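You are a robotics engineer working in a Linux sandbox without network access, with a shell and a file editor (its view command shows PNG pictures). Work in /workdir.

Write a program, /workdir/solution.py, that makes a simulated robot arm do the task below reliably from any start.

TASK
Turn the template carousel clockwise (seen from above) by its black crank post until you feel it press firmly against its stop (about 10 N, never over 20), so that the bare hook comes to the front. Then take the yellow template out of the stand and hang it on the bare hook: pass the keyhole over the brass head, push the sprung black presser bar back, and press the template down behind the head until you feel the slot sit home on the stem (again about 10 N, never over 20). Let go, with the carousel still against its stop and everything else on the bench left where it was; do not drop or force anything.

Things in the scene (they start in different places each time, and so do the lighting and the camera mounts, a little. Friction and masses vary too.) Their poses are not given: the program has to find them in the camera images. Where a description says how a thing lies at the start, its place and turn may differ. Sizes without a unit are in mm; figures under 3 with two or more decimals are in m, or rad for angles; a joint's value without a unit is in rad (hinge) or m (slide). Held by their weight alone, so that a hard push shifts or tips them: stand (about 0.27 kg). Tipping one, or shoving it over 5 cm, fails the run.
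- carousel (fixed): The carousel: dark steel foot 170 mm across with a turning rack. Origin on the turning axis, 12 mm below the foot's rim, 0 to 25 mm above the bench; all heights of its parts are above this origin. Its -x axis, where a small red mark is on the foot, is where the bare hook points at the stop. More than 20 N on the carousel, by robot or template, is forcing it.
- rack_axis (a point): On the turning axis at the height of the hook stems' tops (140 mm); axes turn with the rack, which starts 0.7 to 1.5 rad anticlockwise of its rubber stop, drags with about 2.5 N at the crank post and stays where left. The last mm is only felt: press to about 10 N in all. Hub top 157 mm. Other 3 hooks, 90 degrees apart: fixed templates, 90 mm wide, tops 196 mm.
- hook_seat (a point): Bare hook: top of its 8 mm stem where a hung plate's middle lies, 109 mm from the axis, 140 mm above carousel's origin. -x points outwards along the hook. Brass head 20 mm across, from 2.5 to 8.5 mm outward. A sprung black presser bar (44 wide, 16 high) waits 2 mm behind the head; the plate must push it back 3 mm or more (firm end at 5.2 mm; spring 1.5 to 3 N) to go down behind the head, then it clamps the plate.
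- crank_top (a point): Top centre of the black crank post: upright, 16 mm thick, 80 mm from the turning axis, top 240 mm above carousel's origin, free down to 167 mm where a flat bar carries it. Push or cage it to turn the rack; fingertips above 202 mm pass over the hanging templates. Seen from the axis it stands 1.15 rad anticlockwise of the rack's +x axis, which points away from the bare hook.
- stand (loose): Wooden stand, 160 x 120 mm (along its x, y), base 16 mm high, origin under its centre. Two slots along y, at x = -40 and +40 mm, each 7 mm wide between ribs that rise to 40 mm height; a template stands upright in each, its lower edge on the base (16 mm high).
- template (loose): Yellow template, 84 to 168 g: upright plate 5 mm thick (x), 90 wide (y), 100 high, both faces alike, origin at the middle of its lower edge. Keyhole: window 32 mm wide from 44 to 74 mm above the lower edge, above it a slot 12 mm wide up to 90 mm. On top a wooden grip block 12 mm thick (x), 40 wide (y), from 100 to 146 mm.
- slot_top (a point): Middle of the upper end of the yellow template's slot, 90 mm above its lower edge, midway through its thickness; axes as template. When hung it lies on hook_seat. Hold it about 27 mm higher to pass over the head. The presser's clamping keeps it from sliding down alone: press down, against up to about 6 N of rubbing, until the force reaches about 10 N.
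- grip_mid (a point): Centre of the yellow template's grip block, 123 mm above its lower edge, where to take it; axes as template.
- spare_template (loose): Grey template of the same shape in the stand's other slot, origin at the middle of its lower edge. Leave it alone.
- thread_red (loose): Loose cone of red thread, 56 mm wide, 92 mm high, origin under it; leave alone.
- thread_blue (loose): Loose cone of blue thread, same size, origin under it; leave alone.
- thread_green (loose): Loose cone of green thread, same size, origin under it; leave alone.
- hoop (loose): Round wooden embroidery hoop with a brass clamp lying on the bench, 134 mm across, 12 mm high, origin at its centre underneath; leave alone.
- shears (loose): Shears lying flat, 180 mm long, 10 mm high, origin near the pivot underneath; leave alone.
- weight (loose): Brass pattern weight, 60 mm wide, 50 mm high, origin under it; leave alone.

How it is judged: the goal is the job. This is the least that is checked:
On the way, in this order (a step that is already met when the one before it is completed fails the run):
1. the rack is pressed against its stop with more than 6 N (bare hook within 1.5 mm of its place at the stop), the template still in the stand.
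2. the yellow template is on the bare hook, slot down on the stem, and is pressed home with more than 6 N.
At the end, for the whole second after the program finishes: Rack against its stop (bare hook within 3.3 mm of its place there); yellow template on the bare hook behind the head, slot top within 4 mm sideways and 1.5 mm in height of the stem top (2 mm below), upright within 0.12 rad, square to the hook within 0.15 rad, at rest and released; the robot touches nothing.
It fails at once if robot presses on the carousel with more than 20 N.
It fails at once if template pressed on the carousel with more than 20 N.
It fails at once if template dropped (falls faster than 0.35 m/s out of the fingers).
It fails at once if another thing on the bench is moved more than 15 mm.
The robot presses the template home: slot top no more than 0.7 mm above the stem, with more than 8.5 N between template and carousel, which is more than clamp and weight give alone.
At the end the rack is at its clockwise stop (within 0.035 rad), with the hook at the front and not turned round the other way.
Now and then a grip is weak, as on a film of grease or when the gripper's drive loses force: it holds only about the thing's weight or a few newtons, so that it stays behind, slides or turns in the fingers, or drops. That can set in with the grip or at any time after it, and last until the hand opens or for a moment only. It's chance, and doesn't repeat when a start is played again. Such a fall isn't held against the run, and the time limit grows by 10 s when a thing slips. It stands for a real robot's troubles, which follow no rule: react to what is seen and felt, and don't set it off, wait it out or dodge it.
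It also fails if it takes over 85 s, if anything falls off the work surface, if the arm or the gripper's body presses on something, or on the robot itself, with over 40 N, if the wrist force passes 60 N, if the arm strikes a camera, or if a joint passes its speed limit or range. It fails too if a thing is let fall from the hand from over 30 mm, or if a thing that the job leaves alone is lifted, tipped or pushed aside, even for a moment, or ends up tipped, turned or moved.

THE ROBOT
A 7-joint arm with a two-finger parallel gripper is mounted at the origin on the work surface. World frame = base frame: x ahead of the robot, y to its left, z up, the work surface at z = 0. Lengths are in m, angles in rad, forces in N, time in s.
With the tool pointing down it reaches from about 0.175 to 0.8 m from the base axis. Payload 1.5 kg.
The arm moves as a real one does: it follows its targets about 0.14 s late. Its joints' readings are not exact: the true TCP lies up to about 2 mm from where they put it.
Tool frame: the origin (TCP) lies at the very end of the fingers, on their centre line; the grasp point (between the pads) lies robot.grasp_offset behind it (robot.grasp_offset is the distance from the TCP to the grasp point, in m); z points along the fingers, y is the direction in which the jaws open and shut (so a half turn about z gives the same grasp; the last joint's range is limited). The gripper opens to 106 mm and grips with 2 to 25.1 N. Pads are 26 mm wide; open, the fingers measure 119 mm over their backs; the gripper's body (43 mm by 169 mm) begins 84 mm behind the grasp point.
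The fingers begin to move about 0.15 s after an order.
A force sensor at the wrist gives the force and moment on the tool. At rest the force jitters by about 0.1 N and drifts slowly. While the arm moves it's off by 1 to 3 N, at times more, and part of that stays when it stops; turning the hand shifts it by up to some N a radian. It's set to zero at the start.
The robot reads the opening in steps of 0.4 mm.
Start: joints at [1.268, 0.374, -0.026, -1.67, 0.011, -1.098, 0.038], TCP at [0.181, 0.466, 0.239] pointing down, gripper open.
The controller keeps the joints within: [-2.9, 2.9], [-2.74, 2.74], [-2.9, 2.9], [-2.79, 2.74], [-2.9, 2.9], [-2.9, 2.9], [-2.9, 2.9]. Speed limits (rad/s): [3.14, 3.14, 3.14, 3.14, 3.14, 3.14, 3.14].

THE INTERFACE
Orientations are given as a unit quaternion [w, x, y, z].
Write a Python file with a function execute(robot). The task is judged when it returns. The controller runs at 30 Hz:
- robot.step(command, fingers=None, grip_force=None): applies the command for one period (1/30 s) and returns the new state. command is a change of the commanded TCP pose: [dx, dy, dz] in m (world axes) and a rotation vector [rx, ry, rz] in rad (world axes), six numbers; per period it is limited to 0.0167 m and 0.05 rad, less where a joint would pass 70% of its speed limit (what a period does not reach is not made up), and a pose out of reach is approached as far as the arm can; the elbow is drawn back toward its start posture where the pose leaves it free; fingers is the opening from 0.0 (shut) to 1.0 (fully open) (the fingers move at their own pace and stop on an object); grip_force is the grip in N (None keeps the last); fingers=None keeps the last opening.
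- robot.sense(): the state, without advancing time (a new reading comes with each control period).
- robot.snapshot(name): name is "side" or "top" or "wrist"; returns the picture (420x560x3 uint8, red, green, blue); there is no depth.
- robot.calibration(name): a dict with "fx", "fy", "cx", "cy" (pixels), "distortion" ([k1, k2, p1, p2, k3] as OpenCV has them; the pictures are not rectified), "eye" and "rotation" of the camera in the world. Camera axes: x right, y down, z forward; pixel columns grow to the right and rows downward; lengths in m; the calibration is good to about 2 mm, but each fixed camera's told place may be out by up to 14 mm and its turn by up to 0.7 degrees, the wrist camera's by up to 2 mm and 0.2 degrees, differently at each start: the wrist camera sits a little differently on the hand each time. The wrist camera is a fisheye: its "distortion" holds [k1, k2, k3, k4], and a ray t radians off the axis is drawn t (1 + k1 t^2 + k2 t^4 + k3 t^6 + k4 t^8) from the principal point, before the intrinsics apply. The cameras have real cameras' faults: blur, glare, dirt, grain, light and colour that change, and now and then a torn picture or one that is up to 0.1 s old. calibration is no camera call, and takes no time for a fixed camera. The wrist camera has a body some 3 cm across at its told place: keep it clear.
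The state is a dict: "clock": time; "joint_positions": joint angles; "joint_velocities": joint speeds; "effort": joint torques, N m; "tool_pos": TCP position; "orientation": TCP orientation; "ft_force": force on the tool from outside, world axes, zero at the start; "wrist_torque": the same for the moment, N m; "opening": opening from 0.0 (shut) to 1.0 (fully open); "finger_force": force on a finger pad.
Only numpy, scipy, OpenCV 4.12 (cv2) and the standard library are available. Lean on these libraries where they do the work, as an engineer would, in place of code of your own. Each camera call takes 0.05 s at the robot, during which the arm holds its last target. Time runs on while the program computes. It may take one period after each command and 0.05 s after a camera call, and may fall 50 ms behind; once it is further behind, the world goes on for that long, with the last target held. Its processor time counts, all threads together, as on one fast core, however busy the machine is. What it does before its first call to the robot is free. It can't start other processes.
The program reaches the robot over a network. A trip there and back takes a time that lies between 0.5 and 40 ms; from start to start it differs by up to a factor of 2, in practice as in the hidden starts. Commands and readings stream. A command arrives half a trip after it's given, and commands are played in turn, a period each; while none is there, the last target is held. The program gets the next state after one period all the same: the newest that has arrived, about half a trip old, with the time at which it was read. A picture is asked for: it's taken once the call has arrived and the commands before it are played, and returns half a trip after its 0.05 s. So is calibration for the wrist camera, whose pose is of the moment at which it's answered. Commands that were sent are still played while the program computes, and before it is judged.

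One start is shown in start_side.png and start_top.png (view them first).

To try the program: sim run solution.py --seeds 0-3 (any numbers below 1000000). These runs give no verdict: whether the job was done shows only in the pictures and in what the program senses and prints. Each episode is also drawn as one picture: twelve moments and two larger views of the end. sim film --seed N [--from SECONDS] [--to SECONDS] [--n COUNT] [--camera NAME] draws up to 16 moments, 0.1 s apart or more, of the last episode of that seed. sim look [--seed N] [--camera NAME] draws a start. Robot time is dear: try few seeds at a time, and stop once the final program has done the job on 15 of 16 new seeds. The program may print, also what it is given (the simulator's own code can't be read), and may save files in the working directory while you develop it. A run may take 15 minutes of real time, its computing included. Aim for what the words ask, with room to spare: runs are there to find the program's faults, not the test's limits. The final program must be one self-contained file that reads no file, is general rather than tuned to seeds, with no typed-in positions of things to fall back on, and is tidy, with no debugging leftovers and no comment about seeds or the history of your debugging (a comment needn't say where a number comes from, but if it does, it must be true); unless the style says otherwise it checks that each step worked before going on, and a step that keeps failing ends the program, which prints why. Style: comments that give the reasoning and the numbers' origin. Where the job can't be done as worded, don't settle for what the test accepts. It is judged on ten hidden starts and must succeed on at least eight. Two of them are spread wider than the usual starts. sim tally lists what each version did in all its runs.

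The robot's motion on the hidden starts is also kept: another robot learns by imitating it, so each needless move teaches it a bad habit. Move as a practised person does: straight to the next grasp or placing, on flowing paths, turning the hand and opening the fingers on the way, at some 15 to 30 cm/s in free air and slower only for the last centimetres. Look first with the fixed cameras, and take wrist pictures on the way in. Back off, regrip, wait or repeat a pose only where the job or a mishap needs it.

View /workdir/start_side.png

View /workdir/start_top.png

```bash
cd /workdir; ls -la; sim --help; sim run --help; sim look --help; sim film --help; nproc; python3 -V; python3 -c "import matplotlib; print(matplotlib.__version__)"; pip list 2>/dev/null
```

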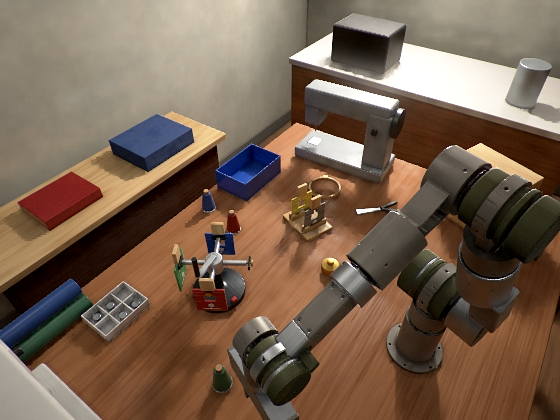

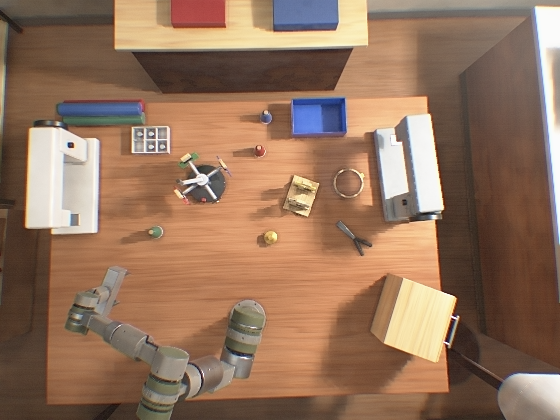

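```text
total 672
drwxr-xr-x  3 agent agent   4096 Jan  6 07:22 .
drwxr-xr-x 23 root  root    4096 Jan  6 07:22 ..
drwxr-xr-x  2 agent agent   4096 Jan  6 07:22 pics
-rw-r--r--  1 agent agent 352859 Jan  1  1970 start_side.png
-rw-r--r--  1 agent agent 318897 Jan  1  1970 start_top.png
usage: sim [-h] {run,look,film,tally} ...

positional arguments:
  {run,look,film,tally}

options:
  -h, --help            show this help message and exit
usage: sim run [-h] [--seeds SEEDS] [--film] program

positional arguments:
  program

options:
  -h, --help     show this help message and exit
  --seeds SEEDS
  --film
usage: sim look [-h] [--seed SEED] [--camera CAMERA]

options:
  -h, --help       show this help message and exit
  --seed SEED
  --camera CAMERA
usage: sim film [-h] [--seed SEED] [--from START] [--to STOP] [--n N]
                [--camera CAMERA]

options:
  -h, --help       show this help message and exit
  --seed SEED
  --from START
  --to STOP
  --n N
  --camera CAMERA
4
Python 3.13.15
Traceback (most recent call last):
  File "<string>", line 1, in <module>
    import matplotlib; print(matplotlib.__version__)
    ^^^^^^^^^^^^^^^^^
ModuleNotFoundError: No module named 'matplotlib'
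```

```bash
cd /workdir; for s in 0 1 2 3; do sim look --seed $s --camera top; done; sim look --seed 0 --camera wrist; sim look --seed 0; ls -la pics; sim tally
cat > p0.py <<'E'
import numpy as np, cv2
def execute(robot):
    print(robot.grasp_offset, [a for a in dir(robot) if not a.startswith('_')])
    print(robot.sense())
    for n in ('top','side','wrist'):
        print(n, robot.calibration(n))
E
sim run p0.py --seeds 0
```

```text
picture: /workdir/pics/look_1.png
picture: /workdir/pics/look_2.png
picture: /workdir/pics/look_3.png
picture: /workdir/pics/look_4.png
picture: /workdir/pics/look_5.png
picture: /workdir/pics/look_6.png
total 2172
drwxr-xr-x 2 agent agent   4096 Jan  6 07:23 .
drwxr-xr-x 3 agent agent   4096 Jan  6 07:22 ..
-rw-r--r-- 1 agent agent 250960 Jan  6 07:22 look_1.png
-rw-r--r-- 1 agent agent 291391 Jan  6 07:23 look_2.png
-rw-r--r-- 1 agent agent 548880 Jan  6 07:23 look_3.png
-rw-r--r-- 1 agent agent 383520 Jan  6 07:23 look_4.png
-rw-r--r-- 1 agent agent 371928 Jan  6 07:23 look_5.png
-rw-r--r-- 1 agent agent 355833 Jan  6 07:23 look_6.png
no runs yet
seed 0: ran (1.32 s)
  peaks (forces smoothed over 0.04 s; joint_speed as a share of its limit): {'wrist_N': 0.25, 'joint_speed': 0.0}
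  printed:
    0.0115 ['IKError', 'calibration', 'grasp_offset', 'sense', 'snapshot', 'step']
    {'clock': 0.0, 'joint_positions': array([ 1.26837947,  0.38072083, -0.02518802, -1.67660701,  0.01271218,
           -1.09833875,  0.03781535]), 'joint_velocities': array([-0.00219168,  0.00833602,  0.00086808, -0.00773006,  0.00298838,
           -0.00108624, -0.00019232]), 'effort': array([ -0.10157082, -23.58991199,  -1.66634985,   9.11460685,
            -0.6540284 ,   0.02440416,   0.02488183]), 'tool_pos': array([0.17851067, 0.46307749, 0.23264325]), 'orientation': array([ 0.00339988,  0.82496224,  0.56514407, -0.00615787]), 'ft_force': array([0., 0., 0.]), 'wrist_torque': array([-0.00186037, -0.00120336, -0.00279829]), 'finger_force': 0.0, 'opening': 0.9986789960369881}
    top {'fx': 426.3875, 'fy': 426.3875, 'cx': 272.7625, 'cy': 183.51250000000002, 'distortion': array([ 0.16, -0.22,  0.  ,  0.  ,  0.  ]), 'eye': array([ 0.37653188, -0.11542416,  1.94499507]), 'rotation': array([ 0.03775746, -0.70146933,  0.71067122, -0.03823036])}
    side {'fx': 404.2675, 'fy': 404.39000000000004, 'cx': 282.69666666666666, 'cy': 211.36083333333335, 'distortion': array([ 5.900e-03, -4.444e-02, -1.500e-04, -7.000e-05,  3.001e-02]), 'eye': array([-0.02311312,  0.70190882,  1.05946821]), 'rotation': array([ 0.12032365, -0.2895306 ,  0.8666132 , -0.38816982])}
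    wrist {'fx': 262.8535, 'fy': 262.95149999999995, 'cx': 284.55400000000003, 'cy': 215.709, 'distortion': array([-0.02517,  0.00395, -0.00415,  0.00069]), 'eye': array([0.20261006, 0.54458354, 0.38432029]), 'rotation': array([ 0.15534432,  0.9705876 , -0.18153969, -0.02951586])}
1 run
```

View /workdir/pics/look_1.png

View /workdir/pics/look_2.png

View /workdir/pics/look_3.png

View /workdir/pics/look_4.png

View /workdir/pics/look_5.png

View /workdir/pics/look_6.png

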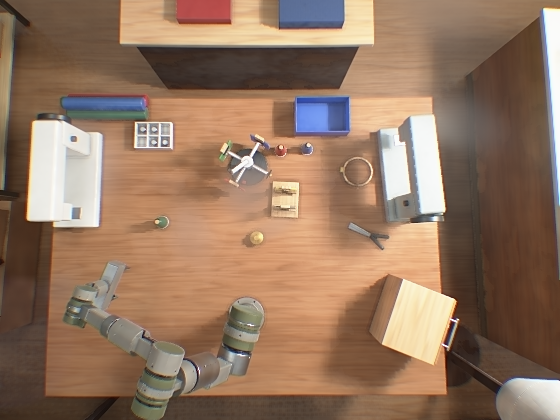

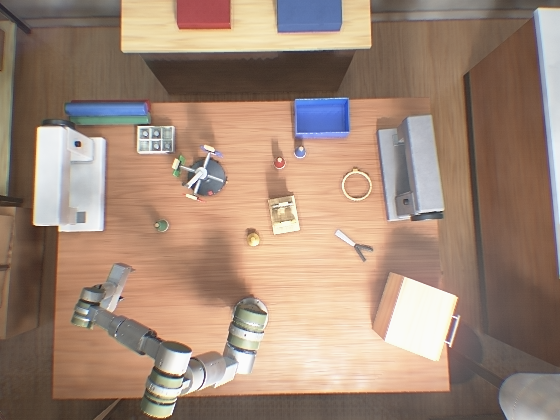

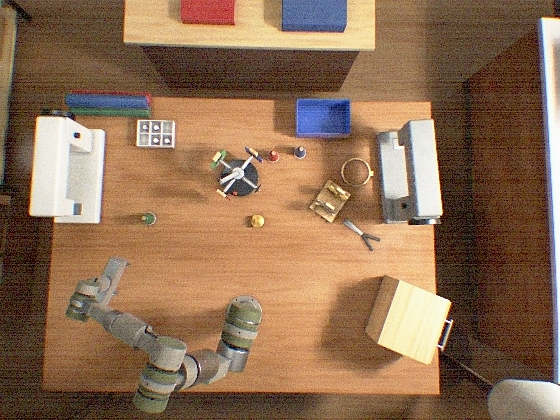

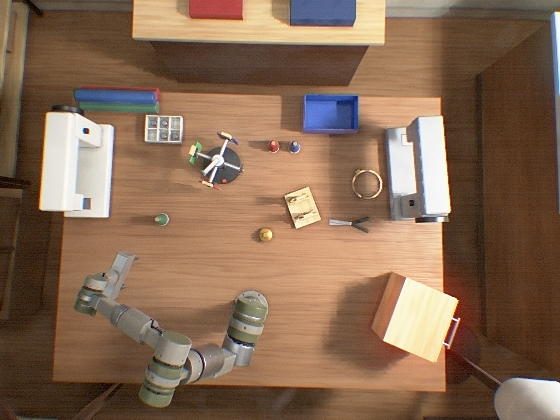

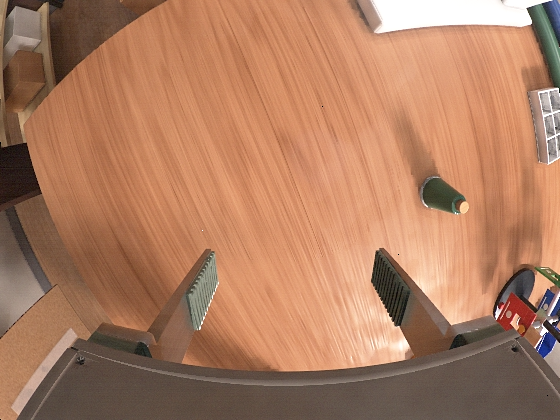

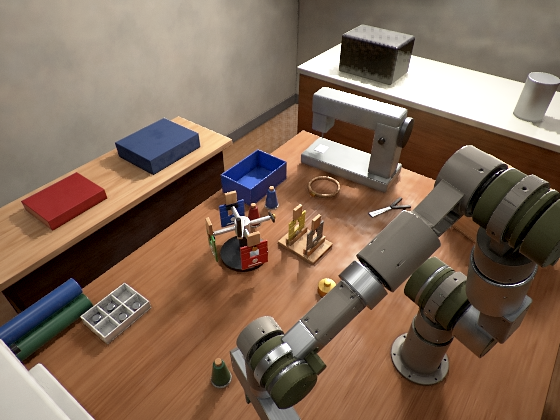

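```bash
cd /workdir; mkdir -p d; cat > lib.py <<'E'
import numpy as np, cv2, pickle
from scipy.spatial.transform import Rotation as Rot
def qm(q): return Rot.from_quat([q[1],q[2],q[3],q[0]]).as_matrix()
def KK(c): return np.array([[c['fx'],0,c['cx']],[0,c['fy'],c['cy']],[0,0,1.]])
def back(c,uv,z):
    uv=np.array(uv,float).reshape(-1,1,2); D=np.array(c['distortion'])
    n=(cv2.fisheye.undistortPoints(uv,KK(c),D) if len(D)==4 else cv2.undistortPoints(uv,KK(c),D)).reshape(-1,2)
    d=np.c_[n,np.ones(len(n))]@qm(c['rotation']).T
    return c['eye']+d*((z-c['eye'][2])/d[:,2])[:,None]
E
cat > p1.py <<'E'
import numpy as np, cv2, pickle
from scipy.spatial.transform import Rotation as Rot
def qm(q): return Rot.from_quat([q[1],q[2],q[3],q[0]])
def down(yaw,tilt=0): return Rot.from_euler('z',yaw)*Rot.from_euler('y',tilt)*Rot.from_euler('x',np.pi)
def execute(robot):
    s=robot.sense(); P=s['tool_pos'].copy(); R=qm(s['orientation']); log=[]; pics=[]
    def snap(n):
        im=robot.snapshot(n); c=robot.calibration(n); pics.append((n,im,c,robot.sense()))
    def go(p,r,T):
        nonlocal P,R
        p0=P.copy(); r0=R; dv=(r*r0.inv()).as_rotvec(); n=int(T*30)
        for i in range(1,n+16):
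            u=min(1,i/n); u=u*u*(3-2*u)
            pn=p0+(np.array(p)-p0)*u; rn=Rot.from_rotvec(dv*u)*r0
            s=robot.step(np.r_[pn-P,(rn*R.inv()).as_rotvec()]); P=pn;R=rn
            log.append((P.copy(),R.as_quat(),s))
    snap('top');snap('side');snap('top');snap('side');snap('wrist')
    for p,y,T in [((0.42,0.15,0.34),2.2,2.2),((0.55,0.08,0.31),2.2,1.2),((0.60,0.0,0.31),1.2,1.4),((0.48,-0.06,0.30),1.57,1.2),((0.48,-0.17,0.22),1.57,1.2),((0.40,-0.17,0.22),3.0,1.7),((0.42,-0.06,0.3),3.0,1),((0.64,-0.17,0.3),0,3.4),((0.70,-0.0,0.3),0,1.4)]:
        go(p,down(y),T); snap('wrist')
    pickle.dump((log,pics),open('d/p1.pkl','wb'))
E
python3 - <<'E'
from lib import *
c={'fx': 426.3875, 'fy': 426.3875, 'cx': 272.7625, 'cy': 183.5125, 'distortion': [ 0.16, -0.22,  0.  ,  0.  ,  0.  ], 'eye': np.array([ 0.37653188, -0.11542416,  1.94499507]), 'rotation': [ 0.03775746, -0.70146933,  0.71067122, -0.03823036]}
print(back(c,[[247,161]],0.17),back(c,[[285,200]],0.016),back(c,[[245,315],[46,395],[445,395],[430,97],[60,97]],0))
E
```

```text
[[ 0.66475576 -0.01073898  0.17      ]] [[ 0.50888351 -0.17252558  0.016     ]] [[ 8.37497150e-03  1.11379508e-02  0.00000000e+00]
 [-3.05988014e-01  8.58464999e-01  0.00000000e+00]
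 [-3.24547187e-01 -8.36283154e-01  2.22044605e-16]
 [ 9.76645530e-01 -8.45415076e-01  0.00000000e+00]
 [ 9.96132858e-01  8.47526854e-01  0.00000000e+00]]
```

```bash
cd /workdir; sed -i 's/^    for p,y,T in .*/    for p,y,T in [((0.50,0.12,0.34),2.2,2.2),((0.60,0.04,0.31),2.2,1.2),((0.68,0.04,0.31),1.2,1.4),((0.54,-0.0,0.30),1.57,1.2),((0.50,-0.17,0.22),1.57,1.2),((0.43,-0.17,0.22),3.0,1.7),((0.50,-0.02,0.27),3.0,1.2),((0.50,0.03,0.22),1.57,1.8)]:/' p1.py; sim run p1.py --seeds 0; python3 - <<'E'
from lib import *
log,pics=pickle.load(open('d/p1.pkl','rb'))
for i,(n,im,c,s) in enumerate(pics):
    cv2.imwrite(f'd/a{i}.png',cv2.resize(im[...,::-1],None,fx=2.5,fy=2.5,interpolation=cv2.INTER_CUBIC))
    if n=='wrist':
        R=qm(s['orientation']); print(i,s['clock'],R.T@(c['eye']-s['tool_pos']),Rot.from_matrix(R.T@qm(c['rotation'])).as_rotvec())
for P,q,s in log[::6]: print(round(s['clock'],2),P.round(4),((s['tool_pos']-P)*1000).round(1),(Rot.from_matrix(qm(s['orientation']))*Rot.from_quat(q).inv()).as_rotvec().round(3),s['ft_force'].round(2))
E
```

```text
seed 0: ran (18.5 s)
  peaks (forces smoothed over 0.04 s; joint_speed as a share of its limit): {'wrist_N': 0.72, 'joint_speed': 0.69}
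seed 0 drawn, picture: /workdir/pics/film_2_0.png
1 run
4 0.4167 [ 0.08259894 -0.0071734  -0.15295185] [-0.23841475 -0.23777584  1.55811555]
5 3.225 [ 0.08261028 -0.00716914 -0.15298284] [-0.23836297 -0.23772249  1.55811546]
6 5.0333 [ 0.08261005 -0.00717051 -0.15298781] [-0.23837559 -0.23771629  1.558119  ]
7 7.0417 [ 0.08261034 -0.00716869 -0.15298252] [-0.23836547 -0.23774341  1.55811878]
8 8.85 [ 0.08259453 -0.00716808 -0.15299931] [-0.23841267 -0.23770475  1.55815961]
9 10.6583 [ 0.08261638 -0.00716797 -0.15300008] [-0.23839455 -0.23768364  1.55809847]
10 12.9667 [ 0.08261222 -0.00716381 -0.15299858] [-0.23833967 -0.23778013  1.5581052 ]
11 14.775 [ 0.08261133 -0.0071478  -0.1529736 ] [-0.23836152 -0.23766263  1.55804227]
12 17.1917 [ 0.0826011  -0.00716865 -0.15298757] [-0.23835539 -0.23771649  1.55813574]
0.45 [0.1787 0.4628 0.2327] [-0.2  0.2 -0.1] [-0.     0.    -0.001] [ 0.06 -0.16  0.11]
0.65 [0.1886 0.4523 0.236 ] [-8.6 10.3 -1.6] [ 0.003 -0.    -0.022] [-0.79  0.87 -0.24]
0.85 [0.211  0.4284 0.2435] [-16.2  21.6  -1.7] [ 0.009 -0.004 -0.051] [-0.43 -0.59 -0.03]
1.05 [0.2431 0.3942 0.2542] [-23.   29.4  -3.8] [ 0.01  -0.003 -0.074] [-0.98  0.49  0.13]
1.25 [0.2819 0.3527 0.2672] [-27.8  34.9  -5.1] [ 0.01  -0.002 -0.091] [-1.71  0.46 -0.14]
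1.45 [0.3247 0.3071 0.2814] [-31.1  37.3  -6.6] [ 0.009  0.001 -0.1  ] [-2.02 -1.32 -0.26]
1.65 [0.3683 0.2605 0.296 ] [-32.1  38.   -7. ] [ 0.009  0.004 -0.103] [-2.03  0.99  1.32]
1.85 [0.4101 0.216  0.31  ] [-30.6  36.4  -5.7] [ 0.01   0.005 -0.099] [-1.82 -0.46 -0.56]
2.05 [0.447  0.1766 0.3223] [-27.   32.3  -4.7] [ 0.01   0.007 -0.089] [-1.7  -0.27  0.17]
2.25 [0.4762 0.1454 0.332 ] [-21.   25.2  -2.9] [ 0.009  0.009 -0.072] [-3.07 -0.92  0.9 ]
2.45 [0.4947 0.1256 0.3382] [-13.1  16.6  -0.6] [ 0.01   0.011 -0.047] [-3.99 -0.37 -0.39]
2.65 [0.5  0.12 0.34] [-2.8  5.4  2.6] [ 0.01   0.011 -0.016] [-3.49 -1.52 -0.02]
2.85 [0.5  0.12 0.34] [1.2 3.4 4.9] [ 0.012  0.009 -0.001] [-4.3  -1.51  0.14]
3.05 [0.5  0.12 0.34] [1.8 3.5 4.9] [0.012 0.009 0.001] [-4.03 -1.34 -0.2 ]
3.36 [0.5034 0.1173 0.339 ] [-1.  6.  7.] [0.012 0.007 0.   ] [-4.32 -1.35 -0.12]
3.56 [0.5189 0.1049 0.3343] [-10.1  12.9  10.4] [0.013 0.006 0.   ] [-4.12 -1.92 -0.23]
3.76 [0.5417 0.0866 0.3275] [-14.9  17.   11. ] [ 0.012  0.007 -0.   ] [-3.93 -1.34  0.53]
3.96 [0.5664 0.0669 0.3201] [-16.   17.7  11. ] [ 0.012  0.008 -0.001] [-4.34 -0.68 -0.31]
4.16 [0.5874 0.0501 0.3138] [-13.1  15.3  10. ] [ 0.012  0.008 -0.001] [-3.94 -3.14 -0.43]
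4.36 [0.5991 0.0407 0.3103] [-6.1  9.5  7.8] [ 0.012  0.008 -0.001] [-4.1  -1.41 -0.66]
4.56 [0.6  0.04 0.31] [1.3 3.6 5.7] [ 0.012  0.008 -0.001] [-3.73 -0.98 -0.32]
4.76 [0.6  0.04 0.31] [2.2 3.7 5.7] [0.012 0.008 0.001] [-4.32 -1.32 -0.31]
5.07 [0.6001 0.04   0.31  ] [2.5 3.3 6.2] [0.012 0.007 0.002] [-4.27 -1.45 -0.27]
5.27 [0.6059 0.04   0.31  ] [-3.2  3.1  6.1] [0.012 0.007 0.057] [-4.22 -1.96 -0.08]
5.47 [0.6182 0.04   0.31  ] [-7.6  2.4  6.2] [0.012 0.005 0.117] [-4.47 -1.12  0.03]
5.67 [0.6343 0.04   0.31  ] [-10.4   2.5   5.9] [0.013 0.003 0.152] [-2.5  -0.36  0.86]
5.87 [0.6513 0.04   0.31  ] [-11.    2.5   5.6] [0.014 0.    0.161] [-2.18 -1.17  0.19]
6.07 [0.6664 0.04   0.31  ] [-9.4  2.5  5.1] [ 0.014 -0.002  0.143] [-1.53  0.83  0.63]
6.27 [0.6769 0.04   0.31  ] [-5.8  2.6  4.7] [ 0.013 -0.003  0.099] [-1.64 -0.65 -0.  ]
6.47 [0.68 0.04 0.31] [-0.3  3.4  4.4] [ 0.013 -0.004  0.029] [-0.69 -0.22  0.1 ]
6.67 [0.68 0.04 0.31] [2.  3.3 4.9] [ 0.013 -0.005  0.002] [ 0.15 -0.06  0.08]
6.87 [0.68 0.04 0.31] [2.7 3.2 6.2] [ 0.013 -0.007 -0.   ] [-0.2   0.18  0.19]
7.17 [0.6752 0.0386 0.3097] [6.9 4.4 6.2] [ 0.013 -0.006 -0.012] [-0.16  0.48 -0.03]
7.38 [0.6536 0.0325 0.3081] [19.   7.9  6.5] [ 0.013 -0.005 -0.044] [ 0.84  0.36 -0.07]
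7.58 [0.6216 0.0233 0.3058] [26.9 10.6  8.1] [ 0.013 -0.005 -0.063] [ 0.32  0.69 -1.02]
7.78 [0.5871 0.0134 0.3034] [28.7 10.7  9.2] [ 0.013 -0.005 -0.068] [-1.05  0.5  -0.03]
7.97 [0.5577 0.005  0.3013] [24.4  9.3  9.6] [ 0.013 -0.005 -0.058] [-2.08 -0.08 -0.28]
8.18 [5.412e-01 4.000e-04 3.001e-01] [14.1  6.3  9.3] [ 0.013 -0.005 -0.032] [-2.41  0.68  0.14]
8.38 [0.54 0.   0.3 ] [3.5 3.3 7.7] [ 0.013 -0.004 -0.004] [-1.88 -0.39 -0.34]
8.57 [0.54 0.   0.3 ] [2.4 2.5 6.3] [ 0.013 -0.002 -0.002] [-1.64 -0.08 -0.04]
8.88 [ 5.399e-01 -4.000e-04  2.998e-01] [2.3 3.7 5.9] [ 0.015 -0.001 -0.   ] [-1.74  0.09 -0.17]
9.08 [ 0.5361 -0.0168  0.2921] [ 5.7 17.6 12.2] [ 0.015 -0.002  0.002] [-2.34  0.12  0.67]
9.28 [ 0.5281 -0.0505  0.2762] [ 8.5 29.  18. ] [ 0.014 -0.002  0.001] [-1.31  0.06  0.  ]
9.48 [ 0.5183 -0.0921  0.2567] [ 9.9 34.1 21.8] [ 0.013 -0.004 -0.   ] [-2.16  0.11  0.96]
9.68 [ 0.5089 -0.1321  0.2378] [ 9.4 32.3 21.1] [ 0.013 -0.003 -0.001] [-0.94 -0.27  0.44]
9.88 [ 0.5021 -0.1611  0.2242] [ 7.  23.3 16.8] [ 0.013 -0.002 -0.002] [-2.22 -0.56 -0.36]
10.08 [ 0.5  -0.17  0.22] [3.1 7.9 9.1] [ 0.013 -0.001 -0.003] [-1.49  0.22 -0.28]
10.28 [ 0.5  -0.17  0.22] [2.2 3.1 6.5] [ 0.014 -0.002 -0.001] [-1.59 -0.02 -0.06]
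10.48 [ 0.5  -0.17  0.22] [2.5 3.7 5.9] [ 0.015 -0.002  0.001] [-1.44  0.11  0.08]
10.79 [ 0.4988 -0.17    0.22  ] [3.4 3.3 5.4] [ 0.014 -0.    -0.024] [-2.04 -0.23  0.13]
10.99 [ 0.493 -0.17   0.22 ] [6.7 3.2 5.6] [ 0.014  0.    -0.091] [-1.99  0.03 -0.31]
11.19 [ 0.4837 -0.17    0.22  ] [9.4 3.1 5.7] [ 0.014  0.003 -0.146] [-3.24  0.42 -0.45]
11.39 [ 0.4722 -0.17    0.22  ] [11.   3.   5.9] [ 0.013  0.005 -0.18 ] [-3.33 -0.93 -0.13]
11.59 [ 0.4599 -0.17    0.22  ] [11.5  2.9  6.1] [ 0.011  0.008 -0.193] [-4.58 -0.86  0.33]
11.79 [ 0.4481 -0.17    0.22  ] [11.1  2.8  6.3] [ 0.009  0.01  -0.184] [-5.19 -2.69  0.04]
11.99 [ 0.4384 -0.17    0.22  ] [10.3  4.   5.6] [ 0.009  0.013 -0.168] [-5.1  -3.05 -0.09]
12.19 [ 0.4319 -0.17    0.22  ] [10.5  4.1  5.8] [ 0.01   0.013 -0.16 ] [-5.26 -4.07  0.01]
12.39 [ 0.43 -0.17  0.22] [7.1 2.6 5.9] [ 0.006  0.013 -0.101] [-5.72 -3.74 -0.35]
12.59 [ 0.43 -0.17  0.22] [5.6 2.1 6.1] [ 0.004  0.013 -0.075] [-5.44 -3.89 -0.09]
12.79 [ 0.43 -0.17  0.22] [6.  3.6 6.2] [ 0.004  0.013 -0.069] [-5.28 -3.85  0.02]
13.1 [ 0.4324 -0.1649  0.2217] [ 3.4 -1.3  3.8] [ 0.006  0.015 -0.069] [-5.14 -4.17 -0.27]
13.3 [ 0.4432 -0.1417  0.2294] [ -4.  -15.1  -1.8] [ 0.007  0.018 -0.071] [-4.82 -4.84 -0.9 ]
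13.5 [ 0.4592 -0.1074  0.2409] [ -6.5 -22.4  -3.6] [ 0.007  0.015 -0.069] [-5.89 -4.   -0.34]
13.7 [ 0.4765 -0.0704  0.2532] [ -7.3 -23.5  -3.8] [ 0.006  0.014 -0.068] [-5.36 -4.27 -0.25]
13.9 [ 0.4912 -0.0389  0.2637] [ -5.1 -18.2  -2.2] [ 0.007  0.014 -0.066] [-6.19 -4.9   0.36]
14.1 [ 0.4994 -0.0213  0.2696] [-0.1 -6.9  1.3] [ 0.008  0.014 -0.065] [-5.67 -3.44  1.33]
14.3 [ 0.5  -0.02  0.27] [5.3 4.6 5.2] [ 0.007  0.014 -0.064] [-5.15 -3.74  0.19]
14.5 [ 0.5  -0.02  0.27] [5.4 5.3 5.2] [ 0.006  0.016 -0.066] [-5.37 -4.12  0.08]
14.81 [ 0.5    -0.0199  0.2699] [5.6 4.4 5.4] [ 0.006  0.015 -0.066] [-5.14 -4.13  0.13]
15.01 [ 0.5    -0.0177  0.2677] [5.8 1.9 7.4] [ 0.007  0.014 -0.018] [-5.83 -4.51  0.04]
15.21 [ 0.5    -0.0127  0.2627] [ 5.8 -0.2  9.3] [0.009 0.013 0.04 ] [-5.63 -4.1   0.19]
15.41 [ 0.5    -0.0058  0.2558] [ 5.8 -1.4 10.7] [0.011 0.012 0.082] [-5.01 -3.85  1.19]
15.61 [0.5    0.0022 0.2478] [ 5.8 -2.1 11.5] [0.013 0.009 0.106] [-4.03 -2.66  0.17]
15.81 [0.5    0.0105 0.2395] [ 5.8 -2.2 11.6] [0.015 0.006 0.113] [-4.26 -1.49  0.5 ]
16.01 [0.5    0.0183 0.2317] [ 5.8 -1.6 11.1] [0.016 0.003 0.101] [-4.06 -0.6   1.01]
16.21 [0.5    0.0246 0.2254] [ 5.8 -0.4  9.9] [ 0.017 -0.     0.071] [-2.48 -1.12 -0.53]
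16.41 [0.5    0.0288 0.2212] [5.8 1.4 8.1] [ 0.016 -0.002  0.023] [-2.63 -0.62  0.5 ]
16.61 [0.5  0.03 0.22] [5.8 3.8 5.8] [ 0.016 -0.003 -0.041] [-1.4   0.12 -0.25]
16.81 [0.5  0.03 0.22] [5.8 4.  5.3] [ 0.015 -0.004 -0.067] [-1.61  0.36  0.  ]
17.01 [0.5  0.03 0.22] [5.9 3.7 5.3] [ 0.015 -0.005 -0.069] [-1.24 -0.03  0.  ]
```

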